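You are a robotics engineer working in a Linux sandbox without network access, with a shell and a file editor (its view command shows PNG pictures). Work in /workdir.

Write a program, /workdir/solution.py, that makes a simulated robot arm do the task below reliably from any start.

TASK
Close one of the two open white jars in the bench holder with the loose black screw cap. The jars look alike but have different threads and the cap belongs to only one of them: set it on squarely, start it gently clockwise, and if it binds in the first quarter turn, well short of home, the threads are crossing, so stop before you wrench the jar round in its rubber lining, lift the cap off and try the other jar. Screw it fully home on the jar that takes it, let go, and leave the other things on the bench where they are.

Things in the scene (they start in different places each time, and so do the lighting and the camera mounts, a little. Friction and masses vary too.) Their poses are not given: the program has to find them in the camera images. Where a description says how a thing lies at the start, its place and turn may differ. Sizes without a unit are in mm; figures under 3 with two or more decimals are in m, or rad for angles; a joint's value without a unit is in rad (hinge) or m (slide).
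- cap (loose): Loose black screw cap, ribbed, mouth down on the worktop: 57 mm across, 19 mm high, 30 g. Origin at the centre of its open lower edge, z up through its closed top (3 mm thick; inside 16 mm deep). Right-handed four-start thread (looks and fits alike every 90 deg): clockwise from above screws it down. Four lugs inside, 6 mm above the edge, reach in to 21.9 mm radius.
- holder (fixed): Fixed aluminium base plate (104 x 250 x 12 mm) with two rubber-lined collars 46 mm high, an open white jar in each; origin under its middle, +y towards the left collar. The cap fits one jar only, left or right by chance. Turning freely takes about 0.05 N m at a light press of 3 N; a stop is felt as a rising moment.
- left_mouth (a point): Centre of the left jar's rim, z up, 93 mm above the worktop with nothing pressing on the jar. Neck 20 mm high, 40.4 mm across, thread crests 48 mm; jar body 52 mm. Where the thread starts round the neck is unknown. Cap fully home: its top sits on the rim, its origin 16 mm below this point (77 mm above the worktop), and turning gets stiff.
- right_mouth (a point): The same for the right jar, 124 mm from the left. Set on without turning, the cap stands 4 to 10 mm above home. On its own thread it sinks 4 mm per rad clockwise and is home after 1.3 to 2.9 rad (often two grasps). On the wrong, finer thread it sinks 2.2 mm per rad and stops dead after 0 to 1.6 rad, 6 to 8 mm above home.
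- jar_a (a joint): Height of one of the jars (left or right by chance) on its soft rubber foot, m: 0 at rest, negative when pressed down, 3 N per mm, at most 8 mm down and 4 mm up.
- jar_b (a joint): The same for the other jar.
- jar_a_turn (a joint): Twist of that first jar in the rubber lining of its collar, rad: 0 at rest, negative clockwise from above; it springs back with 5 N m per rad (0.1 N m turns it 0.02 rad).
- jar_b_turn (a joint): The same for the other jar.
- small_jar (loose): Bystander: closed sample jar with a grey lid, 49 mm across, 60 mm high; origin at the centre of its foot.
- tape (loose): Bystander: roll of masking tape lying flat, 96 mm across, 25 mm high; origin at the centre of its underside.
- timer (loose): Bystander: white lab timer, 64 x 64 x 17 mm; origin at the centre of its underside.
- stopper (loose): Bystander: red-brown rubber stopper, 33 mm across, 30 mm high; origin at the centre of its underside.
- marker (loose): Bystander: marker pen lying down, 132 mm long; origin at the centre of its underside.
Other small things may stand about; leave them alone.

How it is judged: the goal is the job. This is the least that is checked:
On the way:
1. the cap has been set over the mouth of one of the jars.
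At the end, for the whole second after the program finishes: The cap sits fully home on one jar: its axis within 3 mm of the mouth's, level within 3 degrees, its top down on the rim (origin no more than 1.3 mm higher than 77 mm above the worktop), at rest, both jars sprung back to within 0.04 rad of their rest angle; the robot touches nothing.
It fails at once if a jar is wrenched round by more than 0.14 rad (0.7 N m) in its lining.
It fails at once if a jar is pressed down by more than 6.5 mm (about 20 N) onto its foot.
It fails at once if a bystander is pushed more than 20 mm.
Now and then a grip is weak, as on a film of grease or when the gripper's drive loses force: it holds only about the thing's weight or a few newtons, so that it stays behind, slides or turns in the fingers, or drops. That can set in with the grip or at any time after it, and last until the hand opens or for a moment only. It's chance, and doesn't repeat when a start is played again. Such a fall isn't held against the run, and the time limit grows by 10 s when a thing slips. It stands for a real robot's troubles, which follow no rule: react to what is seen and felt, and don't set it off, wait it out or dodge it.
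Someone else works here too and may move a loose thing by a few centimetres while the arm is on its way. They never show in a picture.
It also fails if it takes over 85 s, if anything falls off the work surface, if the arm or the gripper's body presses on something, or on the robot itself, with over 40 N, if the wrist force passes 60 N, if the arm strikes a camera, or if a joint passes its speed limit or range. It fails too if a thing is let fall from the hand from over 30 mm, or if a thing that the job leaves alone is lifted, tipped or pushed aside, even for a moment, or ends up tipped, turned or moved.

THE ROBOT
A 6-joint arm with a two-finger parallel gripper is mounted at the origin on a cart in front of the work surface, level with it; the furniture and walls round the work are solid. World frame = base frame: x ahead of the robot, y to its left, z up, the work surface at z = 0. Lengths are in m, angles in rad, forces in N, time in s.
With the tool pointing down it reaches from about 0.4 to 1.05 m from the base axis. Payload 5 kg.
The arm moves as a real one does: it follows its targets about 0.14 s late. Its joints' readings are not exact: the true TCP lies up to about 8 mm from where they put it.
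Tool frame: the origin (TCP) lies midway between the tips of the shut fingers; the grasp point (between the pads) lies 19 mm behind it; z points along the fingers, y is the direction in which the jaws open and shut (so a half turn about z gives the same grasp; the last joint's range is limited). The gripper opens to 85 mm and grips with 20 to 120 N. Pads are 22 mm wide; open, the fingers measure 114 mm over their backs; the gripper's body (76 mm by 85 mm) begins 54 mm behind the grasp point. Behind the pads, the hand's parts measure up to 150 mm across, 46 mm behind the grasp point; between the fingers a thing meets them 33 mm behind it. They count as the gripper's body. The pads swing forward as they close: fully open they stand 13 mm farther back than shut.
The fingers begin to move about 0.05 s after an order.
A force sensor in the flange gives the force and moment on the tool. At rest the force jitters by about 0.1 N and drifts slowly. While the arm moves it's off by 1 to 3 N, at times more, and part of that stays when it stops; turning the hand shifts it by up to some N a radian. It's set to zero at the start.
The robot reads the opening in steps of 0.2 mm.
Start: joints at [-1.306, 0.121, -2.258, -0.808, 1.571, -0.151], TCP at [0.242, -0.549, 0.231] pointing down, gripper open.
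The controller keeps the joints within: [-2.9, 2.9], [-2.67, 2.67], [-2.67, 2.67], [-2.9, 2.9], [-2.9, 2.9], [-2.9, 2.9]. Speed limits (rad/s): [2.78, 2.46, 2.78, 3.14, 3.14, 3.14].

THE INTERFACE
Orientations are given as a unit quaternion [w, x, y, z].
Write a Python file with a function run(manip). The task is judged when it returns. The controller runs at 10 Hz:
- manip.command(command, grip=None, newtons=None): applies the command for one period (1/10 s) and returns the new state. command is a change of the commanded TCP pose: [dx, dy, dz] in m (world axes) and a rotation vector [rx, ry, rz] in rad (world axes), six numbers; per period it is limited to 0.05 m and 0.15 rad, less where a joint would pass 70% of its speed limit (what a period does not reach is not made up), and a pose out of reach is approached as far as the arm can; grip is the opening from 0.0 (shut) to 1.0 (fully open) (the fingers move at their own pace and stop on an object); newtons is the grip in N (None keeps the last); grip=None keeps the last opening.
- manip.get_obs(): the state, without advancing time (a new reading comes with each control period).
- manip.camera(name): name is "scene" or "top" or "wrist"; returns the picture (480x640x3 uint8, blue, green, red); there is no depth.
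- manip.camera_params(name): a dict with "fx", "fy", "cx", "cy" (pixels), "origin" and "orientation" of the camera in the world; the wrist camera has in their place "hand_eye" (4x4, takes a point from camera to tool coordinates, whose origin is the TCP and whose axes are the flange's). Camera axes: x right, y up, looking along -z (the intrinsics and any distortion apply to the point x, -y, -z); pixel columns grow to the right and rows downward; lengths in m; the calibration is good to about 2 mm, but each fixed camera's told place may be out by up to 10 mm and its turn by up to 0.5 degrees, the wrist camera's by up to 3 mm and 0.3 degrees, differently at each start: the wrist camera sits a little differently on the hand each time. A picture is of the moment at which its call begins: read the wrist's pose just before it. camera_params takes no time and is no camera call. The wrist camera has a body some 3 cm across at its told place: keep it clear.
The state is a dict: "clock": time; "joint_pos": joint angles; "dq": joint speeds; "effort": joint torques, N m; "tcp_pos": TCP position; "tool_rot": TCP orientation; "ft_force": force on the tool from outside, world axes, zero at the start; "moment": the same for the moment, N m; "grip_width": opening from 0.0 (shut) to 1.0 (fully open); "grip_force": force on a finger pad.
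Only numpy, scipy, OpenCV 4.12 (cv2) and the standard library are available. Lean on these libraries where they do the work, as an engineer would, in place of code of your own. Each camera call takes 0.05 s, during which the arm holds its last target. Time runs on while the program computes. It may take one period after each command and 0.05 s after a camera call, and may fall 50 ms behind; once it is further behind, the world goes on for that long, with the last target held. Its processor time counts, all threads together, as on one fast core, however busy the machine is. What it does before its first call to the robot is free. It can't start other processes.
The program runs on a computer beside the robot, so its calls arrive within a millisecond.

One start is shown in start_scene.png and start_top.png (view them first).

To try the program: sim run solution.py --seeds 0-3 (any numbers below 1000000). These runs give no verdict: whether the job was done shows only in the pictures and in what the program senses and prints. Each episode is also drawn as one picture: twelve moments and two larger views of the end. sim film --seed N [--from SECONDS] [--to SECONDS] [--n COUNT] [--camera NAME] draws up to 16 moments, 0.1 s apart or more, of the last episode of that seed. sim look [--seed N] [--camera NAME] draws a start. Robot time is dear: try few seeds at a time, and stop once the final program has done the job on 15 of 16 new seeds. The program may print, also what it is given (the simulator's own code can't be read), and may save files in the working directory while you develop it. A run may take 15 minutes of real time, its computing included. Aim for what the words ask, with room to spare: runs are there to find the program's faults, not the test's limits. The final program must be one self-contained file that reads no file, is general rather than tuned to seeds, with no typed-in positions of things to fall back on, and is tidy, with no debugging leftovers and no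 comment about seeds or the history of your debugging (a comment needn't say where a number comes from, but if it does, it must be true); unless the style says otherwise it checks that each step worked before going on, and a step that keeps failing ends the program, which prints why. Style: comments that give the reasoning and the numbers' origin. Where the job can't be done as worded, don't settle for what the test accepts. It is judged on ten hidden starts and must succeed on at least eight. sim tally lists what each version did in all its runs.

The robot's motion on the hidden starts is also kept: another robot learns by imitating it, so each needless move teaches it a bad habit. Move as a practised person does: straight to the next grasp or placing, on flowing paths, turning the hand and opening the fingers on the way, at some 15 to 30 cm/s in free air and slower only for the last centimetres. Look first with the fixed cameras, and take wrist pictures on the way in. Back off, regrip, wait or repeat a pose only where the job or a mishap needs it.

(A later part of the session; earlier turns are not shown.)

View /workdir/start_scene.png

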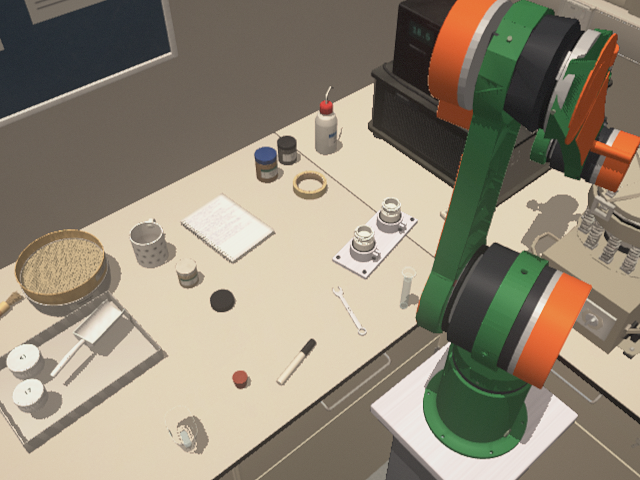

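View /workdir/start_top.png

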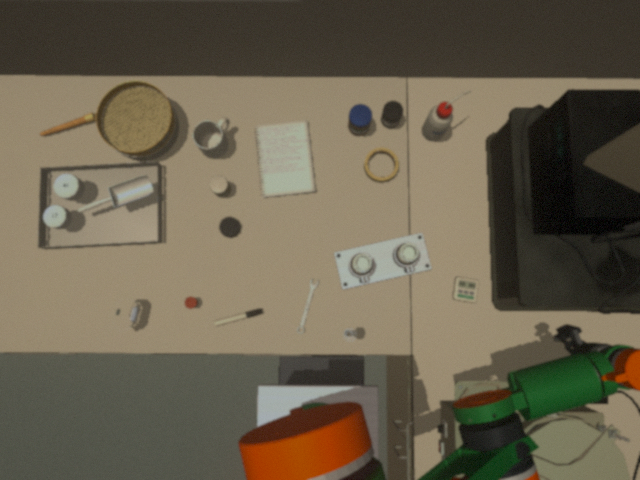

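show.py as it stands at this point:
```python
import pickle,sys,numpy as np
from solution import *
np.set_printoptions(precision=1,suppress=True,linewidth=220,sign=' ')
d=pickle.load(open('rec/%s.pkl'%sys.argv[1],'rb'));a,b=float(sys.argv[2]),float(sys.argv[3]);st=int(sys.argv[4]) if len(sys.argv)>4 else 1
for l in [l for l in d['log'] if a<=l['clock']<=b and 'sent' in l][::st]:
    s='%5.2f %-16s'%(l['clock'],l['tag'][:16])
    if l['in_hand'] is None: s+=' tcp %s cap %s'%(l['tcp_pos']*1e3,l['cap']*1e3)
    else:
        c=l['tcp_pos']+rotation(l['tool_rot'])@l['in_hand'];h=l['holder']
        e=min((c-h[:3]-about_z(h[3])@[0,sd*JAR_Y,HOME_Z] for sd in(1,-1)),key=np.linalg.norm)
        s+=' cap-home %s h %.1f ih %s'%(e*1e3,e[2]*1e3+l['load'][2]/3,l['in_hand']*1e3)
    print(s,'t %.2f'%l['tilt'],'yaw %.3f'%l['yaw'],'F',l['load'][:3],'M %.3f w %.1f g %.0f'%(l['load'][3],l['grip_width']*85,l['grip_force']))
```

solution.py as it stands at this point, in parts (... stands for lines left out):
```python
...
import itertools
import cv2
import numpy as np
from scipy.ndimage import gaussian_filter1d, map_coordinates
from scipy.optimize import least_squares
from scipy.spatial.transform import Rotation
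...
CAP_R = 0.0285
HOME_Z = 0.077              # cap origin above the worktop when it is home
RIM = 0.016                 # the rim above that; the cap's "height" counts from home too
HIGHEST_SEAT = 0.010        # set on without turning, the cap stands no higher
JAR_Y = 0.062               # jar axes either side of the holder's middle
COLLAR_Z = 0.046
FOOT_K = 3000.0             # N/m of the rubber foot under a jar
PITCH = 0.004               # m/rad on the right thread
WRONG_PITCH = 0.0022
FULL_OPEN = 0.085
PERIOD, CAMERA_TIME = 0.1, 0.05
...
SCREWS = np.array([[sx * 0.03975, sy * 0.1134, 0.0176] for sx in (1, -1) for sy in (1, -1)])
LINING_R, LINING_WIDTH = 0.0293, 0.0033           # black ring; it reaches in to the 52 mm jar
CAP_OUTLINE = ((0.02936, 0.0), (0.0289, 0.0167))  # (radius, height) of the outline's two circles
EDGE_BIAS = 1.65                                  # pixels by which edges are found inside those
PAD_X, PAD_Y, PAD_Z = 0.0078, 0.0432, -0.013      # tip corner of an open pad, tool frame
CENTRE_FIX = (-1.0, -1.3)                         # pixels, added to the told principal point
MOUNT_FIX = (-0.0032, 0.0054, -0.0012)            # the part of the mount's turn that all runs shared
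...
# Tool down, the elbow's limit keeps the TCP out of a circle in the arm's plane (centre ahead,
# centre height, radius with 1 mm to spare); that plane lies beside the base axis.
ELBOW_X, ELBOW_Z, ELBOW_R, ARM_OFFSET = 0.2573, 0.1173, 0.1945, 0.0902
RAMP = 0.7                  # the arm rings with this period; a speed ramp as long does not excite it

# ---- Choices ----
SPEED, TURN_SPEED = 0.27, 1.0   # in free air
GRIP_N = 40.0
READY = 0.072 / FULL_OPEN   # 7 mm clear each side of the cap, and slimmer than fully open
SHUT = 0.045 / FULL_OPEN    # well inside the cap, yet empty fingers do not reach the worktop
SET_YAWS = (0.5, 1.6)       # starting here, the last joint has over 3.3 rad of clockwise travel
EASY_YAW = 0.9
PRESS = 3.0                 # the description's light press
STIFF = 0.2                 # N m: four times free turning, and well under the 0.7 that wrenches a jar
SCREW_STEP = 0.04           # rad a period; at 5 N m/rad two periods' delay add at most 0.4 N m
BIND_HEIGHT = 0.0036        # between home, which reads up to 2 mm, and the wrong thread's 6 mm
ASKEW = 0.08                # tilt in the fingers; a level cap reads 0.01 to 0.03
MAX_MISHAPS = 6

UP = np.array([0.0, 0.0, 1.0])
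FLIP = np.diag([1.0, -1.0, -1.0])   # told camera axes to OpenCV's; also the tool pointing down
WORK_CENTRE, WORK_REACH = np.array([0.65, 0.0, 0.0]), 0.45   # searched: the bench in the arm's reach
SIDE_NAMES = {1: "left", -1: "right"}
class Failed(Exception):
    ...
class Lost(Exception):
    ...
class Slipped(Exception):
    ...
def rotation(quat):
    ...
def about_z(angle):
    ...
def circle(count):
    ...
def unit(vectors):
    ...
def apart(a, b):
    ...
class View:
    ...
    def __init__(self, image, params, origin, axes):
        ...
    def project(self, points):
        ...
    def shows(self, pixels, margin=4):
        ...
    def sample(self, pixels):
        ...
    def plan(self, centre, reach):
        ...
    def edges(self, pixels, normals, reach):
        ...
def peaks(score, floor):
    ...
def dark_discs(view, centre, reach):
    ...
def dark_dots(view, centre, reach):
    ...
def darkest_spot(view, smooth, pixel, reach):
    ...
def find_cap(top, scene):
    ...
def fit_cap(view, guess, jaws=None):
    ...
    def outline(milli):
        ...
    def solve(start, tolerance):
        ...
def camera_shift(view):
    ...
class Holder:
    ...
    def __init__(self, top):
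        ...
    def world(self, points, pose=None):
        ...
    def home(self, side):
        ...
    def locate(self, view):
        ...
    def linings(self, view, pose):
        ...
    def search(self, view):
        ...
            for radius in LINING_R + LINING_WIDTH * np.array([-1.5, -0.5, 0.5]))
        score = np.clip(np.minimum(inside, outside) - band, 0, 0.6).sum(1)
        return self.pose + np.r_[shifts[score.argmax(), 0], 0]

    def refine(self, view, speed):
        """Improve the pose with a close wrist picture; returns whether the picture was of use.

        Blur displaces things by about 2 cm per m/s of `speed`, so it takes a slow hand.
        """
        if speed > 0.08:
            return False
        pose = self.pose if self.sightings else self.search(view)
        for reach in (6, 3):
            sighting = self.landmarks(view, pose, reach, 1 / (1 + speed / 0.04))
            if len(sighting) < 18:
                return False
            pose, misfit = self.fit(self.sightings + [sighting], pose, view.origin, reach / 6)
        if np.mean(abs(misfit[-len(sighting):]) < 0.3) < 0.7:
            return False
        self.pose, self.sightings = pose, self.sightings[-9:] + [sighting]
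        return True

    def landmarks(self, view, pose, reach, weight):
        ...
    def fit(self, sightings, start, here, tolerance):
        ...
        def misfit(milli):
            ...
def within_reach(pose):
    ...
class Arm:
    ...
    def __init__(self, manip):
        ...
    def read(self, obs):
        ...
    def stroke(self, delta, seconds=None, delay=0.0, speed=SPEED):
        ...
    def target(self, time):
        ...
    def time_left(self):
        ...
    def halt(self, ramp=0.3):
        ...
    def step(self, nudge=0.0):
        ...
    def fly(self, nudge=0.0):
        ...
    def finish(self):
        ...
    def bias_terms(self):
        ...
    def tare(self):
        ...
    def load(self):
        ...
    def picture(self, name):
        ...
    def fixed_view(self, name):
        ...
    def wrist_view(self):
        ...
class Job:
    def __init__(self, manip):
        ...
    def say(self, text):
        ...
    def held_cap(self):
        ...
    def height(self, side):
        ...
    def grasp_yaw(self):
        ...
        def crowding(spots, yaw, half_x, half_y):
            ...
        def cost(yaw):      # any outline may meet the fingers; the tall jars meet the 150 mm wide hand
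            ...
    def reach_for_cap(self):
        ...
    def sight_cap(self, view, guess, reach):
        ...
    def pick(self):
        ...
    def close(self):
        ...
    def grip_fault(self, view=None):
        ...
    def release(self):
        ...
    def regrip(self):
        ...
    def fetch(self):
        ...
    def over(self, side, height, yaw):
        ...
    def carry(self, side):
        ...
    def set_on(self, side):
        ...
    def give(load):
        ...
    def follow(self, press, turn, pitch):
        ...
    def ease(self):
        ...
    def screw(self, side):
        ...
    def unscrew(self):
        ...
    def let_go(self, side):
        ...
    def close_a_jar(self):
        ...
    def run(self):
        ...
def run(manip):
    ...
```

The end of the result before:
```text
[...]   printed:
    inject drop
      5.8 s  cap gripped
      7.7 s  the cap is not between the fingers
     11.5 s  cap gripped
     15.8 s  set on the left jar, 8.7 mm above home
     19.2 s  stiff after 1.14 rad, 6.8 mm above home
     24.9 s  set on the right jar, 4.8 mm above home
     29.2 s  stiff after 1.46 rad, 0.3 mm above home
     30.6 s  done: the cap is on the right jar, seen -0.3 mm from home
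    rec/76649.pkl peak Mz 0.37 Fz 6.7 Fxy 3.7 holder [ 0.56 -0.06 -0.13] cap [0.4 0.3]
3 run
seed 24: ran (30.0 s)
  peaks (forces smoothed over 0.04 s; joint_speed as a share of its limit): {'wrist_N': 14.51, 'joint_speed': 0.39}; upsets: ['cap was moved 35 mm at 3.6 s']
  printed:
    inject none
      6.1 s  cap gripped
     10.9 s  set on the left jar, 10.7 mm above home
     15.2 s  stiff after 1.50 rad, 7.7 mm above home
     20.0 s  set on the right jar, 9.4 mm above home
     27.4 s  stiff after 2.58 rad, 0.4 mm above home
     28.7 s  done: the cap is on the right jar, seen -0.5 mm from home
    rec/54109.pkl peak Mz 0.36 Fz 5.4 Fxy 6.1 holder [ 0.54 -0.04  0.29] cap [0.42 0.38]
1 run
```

```bash
cd /workdir; export OMP_NUM_THREADS=1; python3 show.py 76649 7 12 2 | cut -c1-140; echo; python3 show.py 54109 8.3 11.2 1 | cut -c1-140; echo; python3 show.py 80977 15 19.6 2 | cut -c1-140; sim film --seed 12 --from 7 --to 13 --n 12 --camera wrist; ls -t pics | head -2; cp pics/$(ls -t pics | head -1) m.png
```

View /workdir/m.png

```bash
cd /workdir; sed -n '/^class Job/,$p' solution.py
```

```text
 7.00 carry<close_a_ja cap-home [-148.9  256.3   39.7] h 39.9 ih [ 0.2  0.1  1.1] t 0.02 yaw 0.902 F [ 2.   1.   0.4] M -0.072 w 55.4 g 42
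 7.20 carry<close_a_ja cap-home [-129.9  219.3   39.7] h 40.2 ih [ 0.2  0.1  1.1] t 0.02 yaw 0.902 F [ 0.1 -0.7  1.4] M -0.043 w 55.4 g 42
 7.40 carry<close_a_ja cap-home [-103.8  173.6   38.4] h 38.8 ih [ 0.2  0.1  1.1] t 0.02 yaw 0.900 F [ 2.9 -1.2  1.2] M -0.063 w 62.0 g 0
 7.60 carry<close_a_ja cap-home [-75.9 127.   38.6] h 39.5 ih [ 0.2  0.1  1.1] t 0.02 yaw 0.900 F [ 2.9 -1.   2.6] M -0.067 w 56.1 g 0
 7.80 fetch<run        cap-home [-48.5  81.1  38.7] h 39.1 ih [ 0.2  0.1  1.1] t 0.02 yaw 0.899 F [ 2.2  0.3  1.2] M -0.052 w 51.0 g 0
 8.05 fetch<run        cap-home [-27.3  46.   38. ] h 38.1 ih [ 0.2  0.1  1.1] t 0.02 yaw 0.897 F [ 2.4 -1.5  0.2] M -0.053 w 84.4 g 0
 8.30 fetch<run        cap-home [-26.4  43.6  36.6] h 36.5 ih [ 0.2  0.1  1.1] t 0.02 yaw 0.901 F [ 1.9 -1.  -0.2] M -0.043 w 84.9 g 0
 8.50 fetch<run        cap-home [-27.3  43.9  40. ] h 39.7 ih [ 0.2  0.1  1.1] t 0.02 yaw 0.901 F [ 2.4 -0.5 -1. ] M -0.063 w 84.9 g 0
 8.70 fetch<run        cap-home [-31.2  51.6  54.3] h 54.5 ih [ 0.2  0.1  1.1] t 0.02 yaw 0.900 F [ 2.9 -1.4  0.4] M -0.070 w 84.9 g 0
 8.90 fetch<run        cap-home [-50.   72.   63.2] h 63.3 ih [ 0.2  0.1  1.1] t 0.02 yaw 0.900 F [ 1.8 -1.7  0.4] M -0.056 w 84.9 g 0
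 9.10 fetch<run        cap-home [-75.6 102.8  72.5] h 72.8 ih [ 0.2  0.1  1.1] t 0.02 yaw 0.900 F [ 3.1 -1.6  0.9] M -0.056 w 84.9 g 0
 9.35 pick<fetch       cap-home [-108.1  140.5   74. ] h 73.7 ih [ 0.2  0.1  1.1] t 0.02 yaw 0.902 F [ 2.5 -0.  -0.8] M -0.067 w 84.9 g 0
 9.65 pick<fetch       cap-home [-123.9  160.3   71.7] h 71.8 ih [ 0.2  0.1  1.1] t 0.02 yaw 0.901 F [ 2.2 -0.4  0. ] M -0.055 w 84.9 g 0
 9.95 pick<fetch       cap-home [-125.5  163.    51.9] h 52.0 ih [ 0.2  0.1  1.1] t 0.02 yaw 0.900 F [ 1.7 -1.6  0.2] M -0.042 w 84.9 g 0
10.25 pick<fetch       cap-home [-128.6  162.     6.5] h 6.3 ih [ 0.2  0.1  1.1] t 0.02 yaw 0.899 F [ 1.3 -1.3 -0.7] M -0.061 w 71.9 g 0
10.55 pick<fetch       cap-home [-130.4  161.4  -41.1] h -41.1 ih [ 0.2  0.1  1.1] t 0.02 yaw 0.899 F [ 1.3 -0.6 -0.2] M -0.042 w 71.9 g 0
10.80 pick<fetch       cap-home [-130.8  161.2  -65.6] h -65.7 ih [ 0.2  0.1  1.1] t 0.02 yaw 0.898 F [ 2.5 -1.4 -0.1] M -0.037 w 71.9 g 0
11.00 pick<fetch       cap-home [-129.5  161.2  -76. ] h -76.0 ih [ 0.2  0.1  1.1] t 0.02 yaw 0.899 F [ 2.3 -0.7  0.3] M -0.036 w 71.9 g 0
11.20 close<pick       cap-home [-128.   161.4  -78.1] h -78.3 ih [ 0.2  0.1  1.1] t 0.02 yaw 0.900 F [ 2.2 -1.7 -0.6] M -0.035 w 66.3 g 0
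11.45 carry<close_a_ja cap-home [-126.9  161.3  -76.9] h -76.8 ih [-0.2  0.1  1.4] t 0.01 yaw 0.900 F [ 1.3 -1.1  0.3] M -0.024 w 55.4 g 42
11.65 carry<close_a_ja cap-home [-127.   161.3  -76.8] h -76.9 ih [-0.2  0.1  1.4] t 0.01 yaw 0.900 F [ 1.7 -0.7 -0.2] M -0.034 w 55.4 g 42
11.85 carry<close_a_ja cap-home [-128.3  161.   -65.6] h -66.1 ih [-0.2  0.1  1.4] t 0.01 yaw 0.900 F [ 1.4 -1.  -1.6] M -0.037 w 55.4 g 42

 8.30 carry<close_a_ja cap-home [-20.3  53.1  38.1] h 38.0 ih [-1.4  0.1  2.8] t 0.01 yaw 1.615 F [ 3.5 -2.4 -0.5] M 0.115 w 55.4 g 42
 8.45 carry<close_a_ja cap-home [-10.5  27.6  37.6] h 37.2 ih [-1.4  0.1  2.9] t 0.01 yaw 1.609 F [ 3.9 -2.8 -1. ] M 0.123 w 55.4 g 42
 8.60 carry<close_a_ja cap-home [-5.1 13.3 34.5] h 34.1 ih [-1.4  0.1  2.8] t 0.02 yaw 1.603 F [ 3.5 -1.4 -1.1] M 0.127 w 55.4 g 42
 8.75 carry<close_a_ja cap-home [-1.5  3.6 29.5] h 29.4 ih [-1.4  0.1  2.8] t 0.02 yaw 1.602 F [ 4.5 -1.4 -0.4] M 0.137 w 55.4 g 42
 8.90 carry<close_a_ja cap-home [-2.3  0.6 26.2] h 26.2 ih [-1.4  0.1  2.8] t 0.02 yaw 1.600 F [ 4.8 -2.2  0. ] M 0.129 w 55.4 g 42
 9.05 carry<close_a_ja cap-home [-2.2  0.7 23.4] h 23.5 ih [-1.4  0.1  2.8] t 0.02 yaw 1.601 F [ 4.4 -1.1  0.2] M 0.143 w 55.4 g 42
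 9.20 carry<close_a_ja cap-home [-1.9  0.7 20.8] h 20.8 ih [-1.4  0.1  2.8] t 0.02 yaw 1.601 F [ 4.1 -1.2  0.2] M 0.130 w 55.4 g 42
 9.35 set_on<close_a_j cap-home [-1.3  0.3 20.2] h 20.3 ih [-1.4  0.1  2.8] t 0.02 yaw 1.601 F [-0.1  0.8  0.1] M -0.003 w 55.4 g 42
 9.50 set_on<close_a_j cap-home [-0.3  0.  20.7] h 20.9 ih [-1.4  0.1  2.8] t 0.02 yaw 1.600 F [-0.3  0.3  0.5] M -0.019 w 55.4 g 42
 9.60 set_on<close_a_j cap-home [ 0.1 -0.1 20. ] h 20.1 ih [-1.4  0.1  2.8] t 0.02 yaw 1.600 F [-0.1  0.5  0.2] M -0.006 w 55.4 g 42
 9.70 set_on<close_a_j cap-home [ 0.1 -0.2 18.6] h 18.8 ih [-1.4  0.1  2.8] t 0.02 yaw 1.600 F [-0.3 -0.2  0.7] M -0.006 w 55.4 g 42
 9.80 set_on<close_a_j cap-home [ 0.1 -0.2 17.1] h 17.2 ih [-1.4  0.1  2.8] t 0.02 yaw 1.600 F [-0.7  0.2  0.4] M -0.021 w 55.4 g 42
 9.95 set_on<close_a_j cap-home [-0.  -0.2 15.2] h 15.2 ih [-1.4  0.1  2.8] t 0.02 yaw 1.600 F [-0.1  0.6 -0.2] M -0.008 w 55.4 g 42
10.05 set_on<close_a_j cap-home [-0.1 -0.2 14.5] h 14.6 ih [-1.4  0.1  2.8] t 0.02 yaw 1.600 F [ 0.2  0.7  0.4] M -0.004 w 55.4 g 42
10.15 set_on<close_a_j cap-home [ 0.2 -0.2 14.2] h 14.3 ih [-1.4  0.1  2.8] t 0.02 yaw 1.600 F [-0.3  0.2  0.5] M -0.003 w 55.4 g 42
10.25 set_on<close_a_j cap-home [ 0.4 -0.2 13.5] h 13.8 ih [-1.4  0.1  2.8] t 0.02 yaw 1.600 F [-0.4 -0.1  1.1] M -0.023 w 55.4 g 42
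10.40 set_on<close_a_j cap-home [ 0.1 -0.1 11.7] h 11.9 ih [-1.4  0.1  2.8] t 0.02 yaw 1.600 F [-0.6  0.1  0.7] M -0.029 w 55.4 g 42
10.50 set_on<close_a_j cap-home [-0.1 -0.1 10.6] h 11.0 ih [-1.4  0.1  2.8] t 0.02 yaw 1.600 F [ 0.4 -0.4  1.4] M -0.013 w 55.4 g 42
10.60 follow<set_on    cap-home [ 0.1 -0.1 10.1] h 10.8 ih [-1.4  0.1  2.8] t 0.02 yaw 1.600 F [-0.1 -0.5  2. ] M -0.014 w 55.4 g 42
10.70 follow<set_on    cap-home [ 0.2 -0.1  9.5] h 10.6 ih [-1.4  0.1  2.8] t 0.02 yaw 1.600 F [-0.3 -0.5  3.4] M -0.013 w 55.4 g 43
10.85 follow<screw     cap-home [ 0.1 -0.1  9.2] h 10.7 ih [-1.4  0.1  2.7] t 0.02 yaw 1.600 F [ 0.3 -0.3  4.6] M -0.007 w 55.4 g 43
10.95 follow<screw     cap-home [ 0.1 -0.1  9.4] h 10.6 ih [-1.4  0.1  2.7] t 0.02 yaw 1.596 F [ 0.7  0.1  3.5] M 0.016 w 55.4 g 43
11.05 follow<screw     cap-home [ 0.1 -0.2  9.7] h 10.6 ih [-1.4  0.1  2.7] t 0.02 yaw 1.567 F [-0.3  0.9  2.6] M -0.002 w 55.4 g 43
11.15 follow<screw     cap-home [ 0.1 -0.2  9.9] h 10.9 ih [-1.4  0.1  2.7] t 0.02 yaw 1.530 F [ 0.6  0.4  2.9] M 0.005 w 55.4 g 42

15.05 carry<close_a_ja cap-home [ 0.8 -0.6 13.6] h 13.6 ih [-0.3 -0.   1.5] t 0.02 yaw 0.777 F [ 0.4  1.1 -0.3] M -0.005 w 55.4 g 42
15.25 carry<close_a_ja cap-home [ 0.7 -0.6 15.9] h 15.9 ih [-0.3 -0.   1.5] t 0.02 yaw 0.871 F [-0.4  0.9 -0. ] M -0.009 w 62.0 g 0
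15.45 carry<close_a_ja cap-home [-0.1 -0.4 21.5] h 21.6 ih [-0.3 -0.   1.5] t 0.02 yaw 0.880 F [-0.1  1.   0.4] M 0.021 w 62.0 g 0
15.70 carry<close_a_ja cap-home [ -1.6 -12.3  30.1] h 30.5 ih [-0.3 -0.   1.5] t 0.02 yaw 0.881 F [-0.2  0.7  1. ] M 0.011 w 62.0 g 0
15.90 carry<close_a_ja cap-home [ -8.7 -42.2  34.5] h 34.4 ih [-0.3 -0.   1.5] t 0.02 yaw 0.881 F [-0.   0.1 -0.2] M -0.004 w 56.1 g 0
16.10 fetch<run        cap-home [  7.3  44.5  37.2] h 37.5 ih [-0.3 -0.   1.5] t 0.02 yaw 0.878 F [ 1.1 -1.1  1.1] M 0.018 w 51.0 g 0
16.35 fetch<run        cap-home [  3.1  18.6  34.3] h 34.3 ih [-0.3 -0.   1.5] t 0.02 yaw 0.877 F [ 0.3  0.3 -0.1] M 0.007 w 84.4 g 0
16.60 fetch<run        cap-home [  2.7  17.1  34. ] h 34.1 ih [-0.3 -0.   1.5] t 0.02 yaw 0.881 F [ 0.7  0.9  0.3] M 0.018 w 84.9 g 0
16.80 fetch<run        cap-home [  2.5  17.7  38.5] h 38.7 ih [-0.3 -0.   1.5] t 0.02 yaw 0.878 F [ 0.6  1.2  0.6] M 0.016 w 84.9 g 0
17.00 fetch<run        cap-home [  6.8  24.5  53.4] h 53.2 ih [-0.3 -0.   1.5] t 0.02 yaw 0.836 F [ 0.2 -0.2 -0.7] M 0.002 w 84.9 g 0
17.20 fetch<run        cap-home [ 10.7  45.6  64.3] h 64.6 ih [-0.3 -0.   1.5] t 0.02 yaw 0.742 F [-0.1  0.9  1. ] M -0.002 w 84.9 g 0
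17.40 pick<fetch       cap-home [ -6.  -46.5  74.2] h 75.0 ih [-0.3 -0.   1.5] t 0.02 yaw 0.612 F [ 0.4 -1.   2.4] M 0.006 w 84.9 g 0
17.70 pick<fetch       cap-home [  0.5 -11.2  75.9] h 75.9 ih [-0.3 -0.   1.5] t 0.02 yaw 0.482 F [-1.3 -0.1  0.1] M 0.028 w 84.9 g 0
18.00 pick<fetch       cap-home [  2.6   0.5  69.8] h 70.3 ih [-0.3 -0.   1.5] t 0.02 yaw 0.406 F [-0.  -0.6  1.4] M -0.004 w 71.9 g 0
18.30 pick<fetch       cap-home [  0.    0.4  44.4] h 44.6 ih [-0.3 -0.   1.5] t 0.02 yaw 0.400 F [-0.7  0.5  0.6] M 0.011 w 71.9 g 0
18.55 pick<fetch       cap-home [-1.9  0.5 20.9] h 20.7 ih [-0.3 -0.   1.5] t 0.02 yaw 0.399 F [-1.1 -0.1 -0.7] M -0.015 w 71.9 g 0
18.75 pick<fetch       cap-home [-1.7  0.3  9.7] h 9.6 ih [-0.3 -0.   1.5] t 0.02 yaw 0.399 F [-0.4  0.8 -0.5] M -0.003 w 71.9 g 0
18.95 close<pick       cap-home [-0.3 -0.2  8. ] h 8.3 ih [-0.3 -0.   1.5] t 0.02 yaw 0.400 F [-0.8  0.3  0.7] M -0.020 w 66.3 g 0
19.20 follow<unscrew   cap-home [ 0.1 -0.5  9.4] h 9.7 ih [-0.4  0.1  0.8] t 0.02 yaw 0.400 F [-1.   0.5  1. ] M -0.015 w 55.4 g 43
19.40 follow<unscrew   cap-home [-0.1 -0.4  9.8] h 9.9 ih [-0.4  0.1  0.8] t 0.02 yaw 0.414 F [-0.5  0.1  0.2] M -0.005 w 55.4 g 43
picture: /workdir/pics/part_0_12.png
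part_0_12.png
film_35_24.png
```

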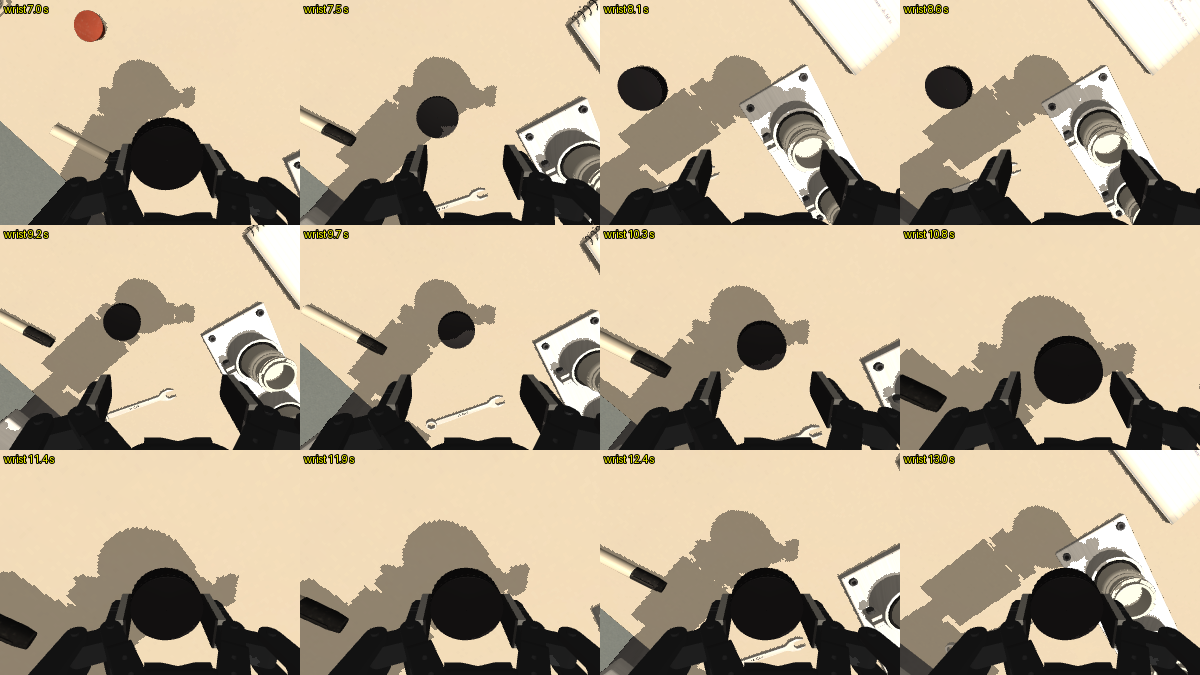

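```text
class Job:
    def __init__(self, manip):
        self.arm = Arm(manip)
        self.top = self.arm.fixed_view("top")
        self.holder = Holder(self.top)
        self.cap = find_cap(self.top, self.arm.fixed_view("scene"))     # where it was last seen at rest
        self.first_seen = self.cap
        self.in_hand = self.gripped = None      # cap origin in the tool frame: now, and when gripped
        self.tilt = 0.0
        self.on_jar = None                      # the side whose neck the cap is on
        self.screwed = 0.0                      # clockwise turn since it was set on
        self.sag = 0.0                          # commanded less true height while pressing
        # The nearer jar first. Should both bind, one bind was false and they get a second try.
        near = min(SIDE_NAMES, key=lambda side: apart(self.holder.home(side), self.cap))
        self.to_try = [near, -near, near, -near]

    def say(self, text):
        print(f"{self.arm.time:5.1f} s  {text}")

    def held_cap(self):
        return self.arm.pos + self.arm.axes @ self.in_hand

    def height(self, side):
        """The cap's height above home, with the give of the jar's foot taken out."""
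        return self.held_cap()[2] + self.arm.load()[2] / FOOT_K - self.holder.home(side)[2]

    # ---- taking the cap ----

    def grasp_yaw(self):
        """The yaw that keeps the hand off the cap's neighbours and leaves little to turn afterwards."""
        plan, grid = self.top.plan(self.cap * [1, 1, 0] + 0.015 * UP, 0.1)
        plan = cv2.GaussianBlur(plan, (0, 0), 1.0)
        clutter = np.hypot(cv2.Sobel(plan, -1, 1, 0), cv2.Sobel(plan, -1, 0, 1)) > 0.25
        clutter &= np.linalg.norm((grid - self.first_seen)[..., :2], axis=2) > CAP_R + 0.01
        jars = np.array([self.holder.home(side) for side in SIDE_NAMES])

        def crowding(spots, yaw, half_x, half_y):
            x, y, _ = abs((spots - self.cap) @ about_z(yaw)).T
            gap = np.hypot(np.maximum(x - half_x, 0), np.maximum(y - half_y, 0))
            return (np.clip(1 - gap / 0.025, 0, 1) ** 2).sum()

        def cost(yaw):      # any outline may meet the fingers; the tall jars meet the 150 mm wide hand
            return (crowding(grid[clutter], yaw, 0.014, 0.05) + 300 * crowding(jars, yaw, 0.045, 0.1)
                    + 2 * (yaw - EASY_YAW) ** 2)

        return min(EASY_YAW + np.linspace(-1.6, 1.4, 31), key=cost)

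    def reach_for_cap(self):
        """Sweep towards the cap by way of the holder, and sight that in passing."""
        arm = self.arm
        # Near the base the path keeps clear of the tall equipment on the bench, but it has
        # to stay outside the elbow's limit (0.46 m).
        via = 0.49 * unit(self.holder.pose[:3]) + (arm.pos[2] + 0.03) * UP
        seconds = arm.stroke(self.cap + 0.16 * UP - via, delay=arm.stroke(via - arm.pos))
        arm.stroke([0, 0, 0, self.grasp_yaw() - arm.yaw], seconds)
        located = False
        while arm.time_left() > RAMP + 0.2:
            arm.fly()
            if not located and apart(arm.pos, self.holder.pose) < 0.17:
                located = self.holder.locate(arm.wrist_view())

    def sight_cap(self, view, guess, reach):
        """The cap's origin within `reach` of `guess` and at about its level, or None."""
        for spot in (guess, *dark_discs(view, guess, reach)[0][:3]):
            fit = fit_cap(view, spot)
            if fit is not None and abs(fit[0][2] - guess[2]) < 0.025:
                return fit[0]
        return None

    def pick(self):
        """Come down round the cap, steering by wrist pictures since it may have been moved."""
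        arm = self.arm
        hover = 0.05                # the hand goes lower only on two pictures that agree
        arm.stroke((self.cap[2] + hover - arm.goal[2]) * UP, speed=0.2, delay=0.2)
        planned, cleared = self.cap, False
        for _ in range(40):
            arm.fly()
            above = arm.pos[2] - self.cap[2]
            if cleared and above < 0.025:
                break
            seen = self.sight_cap(arm.wrist_view(), self.cap, 0.09)
            if seen is None:
                continue
            jump, self.cap = apart(seen, self.cap), seen
            if cleared and jump > 0.006:
                arm.halt()
                cleared = False
            elif jump < 0.003 and above < 0.14:
                cleared |= apart(arm.pos, within_reach(np.r_[seen[:2], arm.pos[2]])) < 0.025
            if apart(seen, planned) > 0.02 and not cleared:     # it has other neighbours now
                planned = seen
                arm.stroke([0, 0, 0, self.grasp_yaw() - arm.goal[3]])
            if cleared and arm.eye_shifts:
                arm.opening = READY
            # With the TCP level with the cap's edge, the pads end about 5 mm above it.
            error = seen + (0.0 if cleared else hover) * UP - arm.goal[:3]
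            if np.linalg.norm(error) > 0.0012:
                arm.stroke(error, speed=0.12)
        else:
            raise Lost("no steady sight of the cap")
        arm.finish()
        self.close()

    def close(self):
        """Grip the cap, check that it is there and measure how it sits."""
        arm = self.arm
        arm.opening = SHUT
        for count in range(12):
            before = arm.width
            arm.step()
            if count > 1 and abs(arm.width - before) < 0.0005:
                break
        self.in_hand = self.gripped = arm.axes.T @ (self.cap - arm.pos) * [1, 0, 1]     # the pads centre it
        self.grip_fault(arm.wrist_view())
        self.gripped = self.in_hand
        if self.holder.floor is None:
            self.holder.floor = self.holder.pose[2] = self.held_cap()[2]
        self.on_jar = next((side for side in SIDE_NAMES
                            if apart(self.held_cap(), self.holder.home(side)) < 0.004
                            and self.height(side) < RIM - 0.003), None)
        self.say("cap gripped")

    def grip_fault(self, view=None):
        """What is wrong with the grip, or None. A picture also updates the cap's place in the hand."""
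        arm = self.arm
        if arm.width < 2 * CAP_R - 0.005:       # the pads sink 2 mm in on the cap
            self.cap = self.held_cap()
            raise Lost("the cap is not between the fingers")
        if view is not None:
            fit = fit_cap(view, self.held_cap(), arm.axes[:, 1])
            if fit is not None:
                self.in_hand, self.tilt = arm.axes.T @ (fit[0] - arm.pos), fit[1]
        if arm.squeeze < 0.7 * GRIP_N:          # a sound grip reads within a tenth of the order
            return "the grip has gone weak"
        if np.linalg.norm(self.in_hand - self.gripped) > 0.002:
            return "the cap has slid in the fingers"
        return None

    def release(self):
        arm = self.arm
        self.cap = self.held_cap()
        arm.opening = READY
        for _ in range(3):
            arm.step()

    def regrip(self):
        """Let the resting cap settle level and take it again, turning back only if travel is short."""
        arm = self.arm
        self.release()
        arm.step()
        fit = fit_cap(arm.wrist_view(), self.cap, arm.axes[:, 1])
        if fit is None:
            raise Lost("the cap did not stay where it was let go")
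        self.cap = fit[0]
        needed = 0.0 if self.on_jar is None else (self.cap - self.holder.home(self.on_jar))[2] / PITCH + 1.0
        move = np.r_[self.cap - arm.goal[:3], needed + 0.3 - arm.turn_left if needed > arm.turn_left else 0.0]
        if np.linalg.norm(move) > 0.002:
            arm.stroke(move)
            arm.finish()
        self.close()

    def fetch(self):
        """Find the cap after it was lost, on a jar or on the bench, and pick it up."""
        arm = self.arm
        arm.halt()
        arm.opening = 1.0
        lost_at, floor = self.cap, self.holder.pose[2]
        for count in range(25):
            arm.step()
            if count < 2:           # the fingers are opening, the cap is still falling
                continue
            view = arm.wrist_view()
            places = [(np.r_[lost_at[:2], floor], 0.2)] + [
                (self.holder.home(side) + HIGHEST_SEAT * UP, 0.03) for side in SIDE_NAMES]
            seen = next((s for s in (self.sight_cap(view, *place) for place in places) if s is not None), None)
            if seen is not None:
                steady, self.cap = apart(seen, self.cap) < 0.003, seen
                if steady and count > 2:
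                    break
            elif count == 2:        # rise and draw back, for the camera looks ahead of the hand
                rise = arm.stroke((floor + 0.22 - arm.goal[2]) * UP)
                arm.stroke([*(lost_at - 0.06 * arm.axes[:, 0] - arm.goal[:3])[:2], 0], delay=rise / 2)
        else:
            self.cap = find_cap(arm.fixed_view("top"), arm.fixed_view("scene"))
        arm.halt()
        if apart(self.cap, arm.goal) > 0.02:        # cross over the jars, not between them
            rise = arm.stroke(max(floor + 0.15 - arm.goal[2], 0.0) * UP)
            arm.stroke([*(self.cap - arm.goal[:3])[:2], 0, self.grasp_yaw() - arm.goal[3]], delay=rise)
            while arm.time_left() > RAMP - 0.2:
                arm.step()
        self.pick()

    # ---- bringing it to a jar ----

    def over(self, side, height, yaw):
        """The pose that holds the cap on a jar's axis, `height` above home."""
        return np.r_[self.holder.home(side) + height * UP - about_z(yaw) @ FLIP @ self.in_hand, yaw]

    def carry(self, side):
        """Arc over to just above a jar's mouth, measuring holder and cap on the way in."""
        arm = self.arm
        start, cap_start = arm.goal.copy(), self.held_cap()
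        from_bench = cap_start[2] < HOME_Z / 2
        yaw = np.clip(arm.goal[3], *SET_YAWS)
        high = self.over(side, RIM + 0.02, yaw)     # 2 cm over the rims
        rise = arm.stroke((high[2] - arm.goal[2]) * UP)
        across = arm.stroke(high - arm.goal, delay=rise + 0.15)
        arm.stroke(-0.017 * UP, 0.2, delay=across + 0.2)
        sightings = 0
        for count in range(60):
            arm.fly()
            near = count > 4 and apart(arm.pos, high) < 0.04
            view = arm.wrist_view() if near or count == 4 else None     # the first shows it lifted
            fault = self.grip_fault(view)
            # A bad grip is renewed on the nearest support: here if just lifted, else on the jar.
            if fault and from_bench and apart(arm.pos, start) < 0.025:
                arm.halt()
                arm.stroke(cap_start + 0.001 * UP - arm.axes @ self.in_hand - arm.goal[:3], speed=0.15)
                while arm.time_left() > 0:
                    arm.step()
                    self.grip_fault()
                raise Slipped(fault)
            if near and self.holder.refine(view, arm.speed):
                sightings += 1
                error = self.over(side, RIM + 0.003, yaw) - arm.goal
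                if np.linalg.norm(error[:2]) > 0.0007 or abs(error[2]) > 0.002:
                    arm.stroke(error)
                # Go on before the hand stops: on starting again the joints stick and it swerves.
                offset = self.held_cap() - self.holder.home(side)
                if sightings > 1 and offset[2] < RIM + 0.009 and (
                        np.linalg.norm(offset[:2]) < 0.002 or arm.time_left() == 0):
                    return
        raise Failed("the holder is not to be seen from over the jar")

    def set_on(self, side):
        """Lower the cap on the jar's axis at 1 cm/s until it rests on the thread."""
        arm = self.arm
        arm.tare()
        # Should it land on the rim, it is lifted and tried a millimetre to each side.
        for aside in 0.0012 * np.array([[0, 0], [1, 0], [-1, 0], [0, 1], [0, -1]]):
            self.sag, pressed, fault = 0.0, 0, None
            for count in range(60):
                load = arm.load()
                under_way = arm.goal - arm.target(arm.time)
                error = (self.holder.home(side) - self.held_cap() - under_way[:3])[:2] + aside
                pressed = pressed + 1 if load[2] > 2.0 else 0       # a passing rub is not the seat
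                if pressed == 3:
                    break
                if pressed:
                    self.follow(PRESS + 1.0, 0.0, 0.0)
                elif self.height(side) > RIM - 0.004:               # not yet at the thread: centre first
                    wait = self.height(side) < RIM + 0.001 and np.linalg.norm(error) > 0.0012
                    arm.step(np.r_[0.15 * error, 0.0 if wait else -0.001, 0])
                else:
                    arm.step(np.r_[0.1 * error + self.give(load), -0.001, 0])
                view = arm.wrist_view() if count % 4 == 0 else None
                if view is not None:
                    self.holder.refine(view, arm.speed)
                fault = self.grip_fault(view)
                # A weak grip cannot press, and a tilted cap rights itself once let go on the neck.
                fault = fault or (self.tilt > ASKEW and "the cap is askew in the fingers")
                if fault and self.height(side) < HIGHEST_SEAT + 0.001:
                    break
            else:
                raise Failed("the cap meets no seat on the jar")
            if fault or self.height(side) < HIGHEST_SEAT + 0.0025:
                self.on_jar, self.screwed = side, 0.0
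                self.say(f"set on the {SIDE_NAMES[side]} jar, {self.height(side) * 1000:.1f} mm above home")
                if fault or len(self.to_try) <= 2:
                    raise Slipped(fault or "letting the cap settle for a second try")
                return
            arm.stroke((RIM + 0.003 - self.height(side) + arm.load()[2] / FOOT_K) * UP)
            arm.finish()
        raise Failed("the cap does not go over the neck")

    # ---- on the thread ----

    @staticmethod
    def give(load):
        """A sideways step that yields to the neck; the first 1.5 N may be the sensor's error."""
        size = np.linalg.norm(load[:2])
        return 2e-5 * load[:2] * np.clip(size - 1.5, 0, 10) / max(size, 1e-6)

    def follow(self, press, turn, pitch):
        """One period of turning about the cap's axis while pressing down (or pulling, if negative).

        The height asked for comes from the measured height and force and the foot's known
        stiffness. Unlike summing force errors, that stays steady despite the arm's delay.
        """
        arm = self.arm
        load = arm.load()
        excess = (load[2] - press) / FOOT_K
        self.sag = np.clip(self.sag + 0.1 * excess, -0.001, 0.001)
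        wanted = arm.pos[2] + excess + pitch * (arm.sent[3] - arm.yaw) + self.sag
        rise = np.clip(0.6 * (wanted - arm.sent[2]) + pitch * turn, -0.001, 0.002)
        lever = arm.axes @ self.in_hand
        self.screwed -= turn
        arm.step(np.r_[(lever - about_z(turn) @ lever)[:2] + self.give(load), rise, turn])

    def ease(self):
        """Take back the turn that the lagging hand has yet to make, and a little of the twist."""
        arm = self.arm
        self.follow(PRESS, arm.yaw - arm.sent[3] + 0.01, 0.0)

    def screw(self, side):
        """Turn clockwise until it gets stiff. Returns whether the cap is then home."""
        arm = self.arm
        heights = []
        for count in itertools.count():
            if arm.load()[3] > STIFF:
                break
            # The pitch is not known yet, so the mean of the two is fed forward.
            self.follow(PRESS, -SCREW_STEP, (PITCH + WRONG_PITCH) / 2)
            # A picture would delay the stop, so none is taken once the moment is rising.
            look = count % 5 == 4 and arm.load()[3] < STIFF / 2
            fault = self.grip_fault(arm.wrist_view() if look else None)
            heights.append(self.height(side))
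            # The thread's play is about 0.4 rad; 0.9 rad without sinking is the pads sliding round.
            if len(heights) > 26 and np.mean(heights[-26:-22]) - np.mean(heights[-4:]) < 0.0007:
                fault = "the cap neither sinks nor gets stiff"
            if arm.turn_left < 0:
                fault = "the hand can turn no further"
            if fault:
                self.ease()
                raise Slipped(fault)
        self.ease()
        fault = self.grip_fault(arm.wrist_view())
        height = self.height(side)
        self.say(f"stiff after {self.screwed:.2f} rad, {height * 1000:.1f} mm above home")
        if height > BIND_HEIGHT and (fault or self.tilt > ASKEW):       # such a bind proves nothing
            raise Slipped(fault or "the cap is askew in the fingers")
        return height < BIND_HEIGHT

    def unscrew(self):
        """Turn back under a light pull, which lifts the cap as soon as its lugs are free."""
        arm = self.arm
        for count in range(80):
            height, load = self.height(self.on_jar), arm.load()
            if height > HIGHEST_SEAT + 0.003:
                self.on_jar = None
                return
            caught = load[2] < -3.0     # still under the thread: go on past where it was set on
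            turn = np.clip(self.screwed, SCREW_STEP if caught else 0.0, 2 * SCREW_STEP)
            if load[3] < -STIFF:
                turn = min(turn, SCREW_STEP / 4)
            if load[3] < -2 * STIFF:
                break
            self.follow(-5.0 if self.screwed < 0.3 else -1.0, turn, WRONG_PITCH)
            fault = self.grip_fault(arm.wrist_view() if count % 4 == 3 else None)
            if fault:
                raise Slipped(fault)
        raise Failed("the cap does not come off the jar")

    def let_go(self, side):
        """Open, rise clear and check by eye that the cap is home."""
        arm = self.arm
        self.release()
        arm.stroke(0.06 * UP, speed=0.2)
        arm.finish()
        home = self.holder.home(side)
        seen = self.sight_cap(arm.wrist_view(), home, 0.02)
        if seen is None or apart(seen, home) > 0.003 or seen[2] - home[2] > BIND_HEIGHT:
            raise Lost("the cap is not seen home")
        self.say(f"done: the cap is on the {SIDE_NAMES[side]} jar, seen {(seen - home)[2] * 1000:+.1f} mm from home")

    # ---- the whole ----

    def close_a_jar(self):
        """With the cap in hand, wherever it is, work through the jars still to be tried."""
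        while self.to_try:
            side = self.to_try[0]
            if self.on_jar is not None and (self.on_jar != side or self.tilt > ASKEW):
                self.unscrew()
            if self.on_jar is None:
                self.carry(side)
                self.set_on(side)
            if self.screw(side):
                return self.let_go(side)
            self.to_try.pop(0)
        self.release()
        raise Failed("the cap binds on both jars")

    def run(self):
        self.reach_for_cap()
        take = self.pick
        for _ in range(MAX_MISHAPS + 1):
            try:
                take()
                return self.close_a_jar()
            except (Lost, Slipped) as mishap:
                self.say(mishap)
                take = self.fetch if isinstance(mishap, Lost) else self.regrip
        raise Failed("the cap keeps slipping or getting lost")


def run(manip):
    try:
        Job(manip).run()
    except Failed as why:
        print("Stopped:", why)
```

```bash
cd /workdir; python3 - <<'E'
s=open('solution.py').read()
def rp(a,b):
    global s
    assert s.count(a)==1,a
    s=s.replace(a,b)
rp('''                if fault and self.height(side) < HIGHEST_SEAT + 0.001:
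''','''                slid_up = max(self.gripped[2] - self.in_hand[2], 0.0)       # the hand is that much lower
                if fault and self.height(side) - slid_up < HIGHEST_SEAT + 0.001:
''')
rp('''        arm.opening = 1.0
        lost_at''','''        arm.opening = READY
        lost_at''')
rp("a level cap reads 0.01 to 0.03","a level cap reads up to 0.04")
rp("over 3.3 rad of clockwise","over 3 rad of clockwise")
rp("Blur displaces things by about","Blur can displace things by about")
rp("the pads end about 5 mm above it.","the pads end a few millimetres above it.")
rp("EASY_YAW = 0.9\n","EASY_YAW = 0.9              # preferred for the grasp: within that range, so no turn is left to make\n")
rp("GRIP_N = 40.0\n","GRIP_N = 40.0               # firm enough that a sound grip does not slide round at the stop\n")
rp("sag = 0.0                          # commanded less true height while pressing","sag = 0.0                          # commanded less reached height while pressing")
rp("            if cleared and arm.eye_shifts:\n","            if cleared and arm.eye_shifts:      # until then the open pads are needed in the picture\n")
open('solution.py','w').write(s)
E
python3 -c "import solution"; awk 'length>120' solution.py; sim run solution.py --seeds 100-107 | grep -v drawn
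```

```text
seed 100: ran (20.4 s)
  peaks (forces smoothed over 0.04 s; joint_speed as a share of its limit): {'wrist_N': 18.61, 'joint_speed': 0.35}
  printed:
      6.0 s  cap gripped
     10.8 s  set on the left jar, 9.1 mm above home
     17.8 s  stiff after 2.46 rad, 0.8 mm above home
     19.1 s  done: the cap is on the left jar, seen +0.6 mm from home
seed 101: ran (29.2 s)
  peaks (forces smoothed over 0.04 s; joint_speed as a share of its limit): {'wrist_N': 10.7, 'joint_speed': 0.27}
  printed:
      5.5 s  cap gripped
      9.8 s  set on the left jar, 9.2 mm above home
     13.2 s  stiff after 1.14 rad, 6.9 mm above home
     18.3 s  set on the right jar, 8.8 mm above home
     26.6 s  stiff after 2.90 rad, -0.1 mm above home
     27.9 s  done: the cap is on the right jar, seen -0.5 mm from home
seed 102: ran (30.7 s)
  peaks (forces smoothed over 0.04 s; joint_speed as a share of its limit): {'wrist_N': 10.21, 'joint_speed': 0.32}; upsets: ['cap was moved 26 mm at 3.4 s']
  printed:
      5.8 s  cap gripped
     10.9 s  set on the left jar, 9.9 mm above home
     15.4 s  stiff after 1.54 rad, 7.3 mm above home
     21.1 s  set on the right jar, 8.4 mm above home
     28.1 s  stiff after 2.42 rad, 0.0 mm above home
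     29.4 s  done: the cap is on the right jar, seen -0.4 mm from home
seed 103: ran (18.6 s)
  peaks (forces smoothed over 0.04 s; joint_speed as a share of its limit): {'wrist_N': 13.42, 'joint_speed': 0.37}; upsets: ['cap was moved 18 mm at 3.2 s']
  printed:
      5.8 s  cap gripped
    Stopped: the cap does not go over the neck
seed 104: ran (19.75 s)
  peaks (forces smoothed over 0.04 s; joint_speed as a share of its limit): {'wrist_N': 9.91, 'joint_speed': 0.25}
  printed:
      5.8 s  cap gripped
     10.6 s  set on the left jar, 8.3 mm above home
     17.1 s  stiff after 2.26 rad, 0.7 mm above home
     18.4 s  done: the cap is on the left jar, seen +0.3 mm from home
seed 105: ran (26.7 s)
  peaks (forces smoothed over 0.04 s; joint_speed as a share of its limit): {'wrist_N': 9.38, 'joint_speed': 0.25}; upsets: ['cap was moved 29 mm at 3.6 s']
  printed:
      5.6 s  cap gripped
     10.1 s  set on the left jar, 9.2 mm above home
     14.2 s  stiff after 1.38 rad, 7.1 mm above home
     20.1 s  set on the right jar, 4.1 mm above home
     24.1 s  stiff after 1.34 rad, 0.2 mm above home
     25.4 s  done: the cap is on the right jar, seen -0.1 mm from home
seed 106: ran (21.15 s)
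  peaks (forces smoothed over 0.04 s; joint_speed as a share of its limit): {'wrist_N': 12.74, 'joint_speed': 0.34}
  printed:
      6.0 s  cap gripped
     10.8 s  set on the left jar, 10.9 mm above home
     18.5 s  stiff after 2.70 rad, 1.5 mm above home
     19.9 s  done: the cap is on the left jar, seen +1.2 mm from home
seed 107: ran (24.75 s)
  peaks (forces smoothed over 0.04 s; joint_speed as a share of its limit): {'wrist_N': 10.54, 'joint_speed': 0.34}
  printed:
      5.2 s  cap gripped
      9.2 s  set on the left jar, 6.9 mm above home
     10.8 s  stiff after 0.50 rad, 6.6 mm above home
     15.8 s  set on the right jar, 7.0 mm above home
     22.1 s  stiff after 2.18 rad, -0.0 mm above home
     23.4 s  done: the cap is on the right jar, seen -0.3 mm from home
8 run
```

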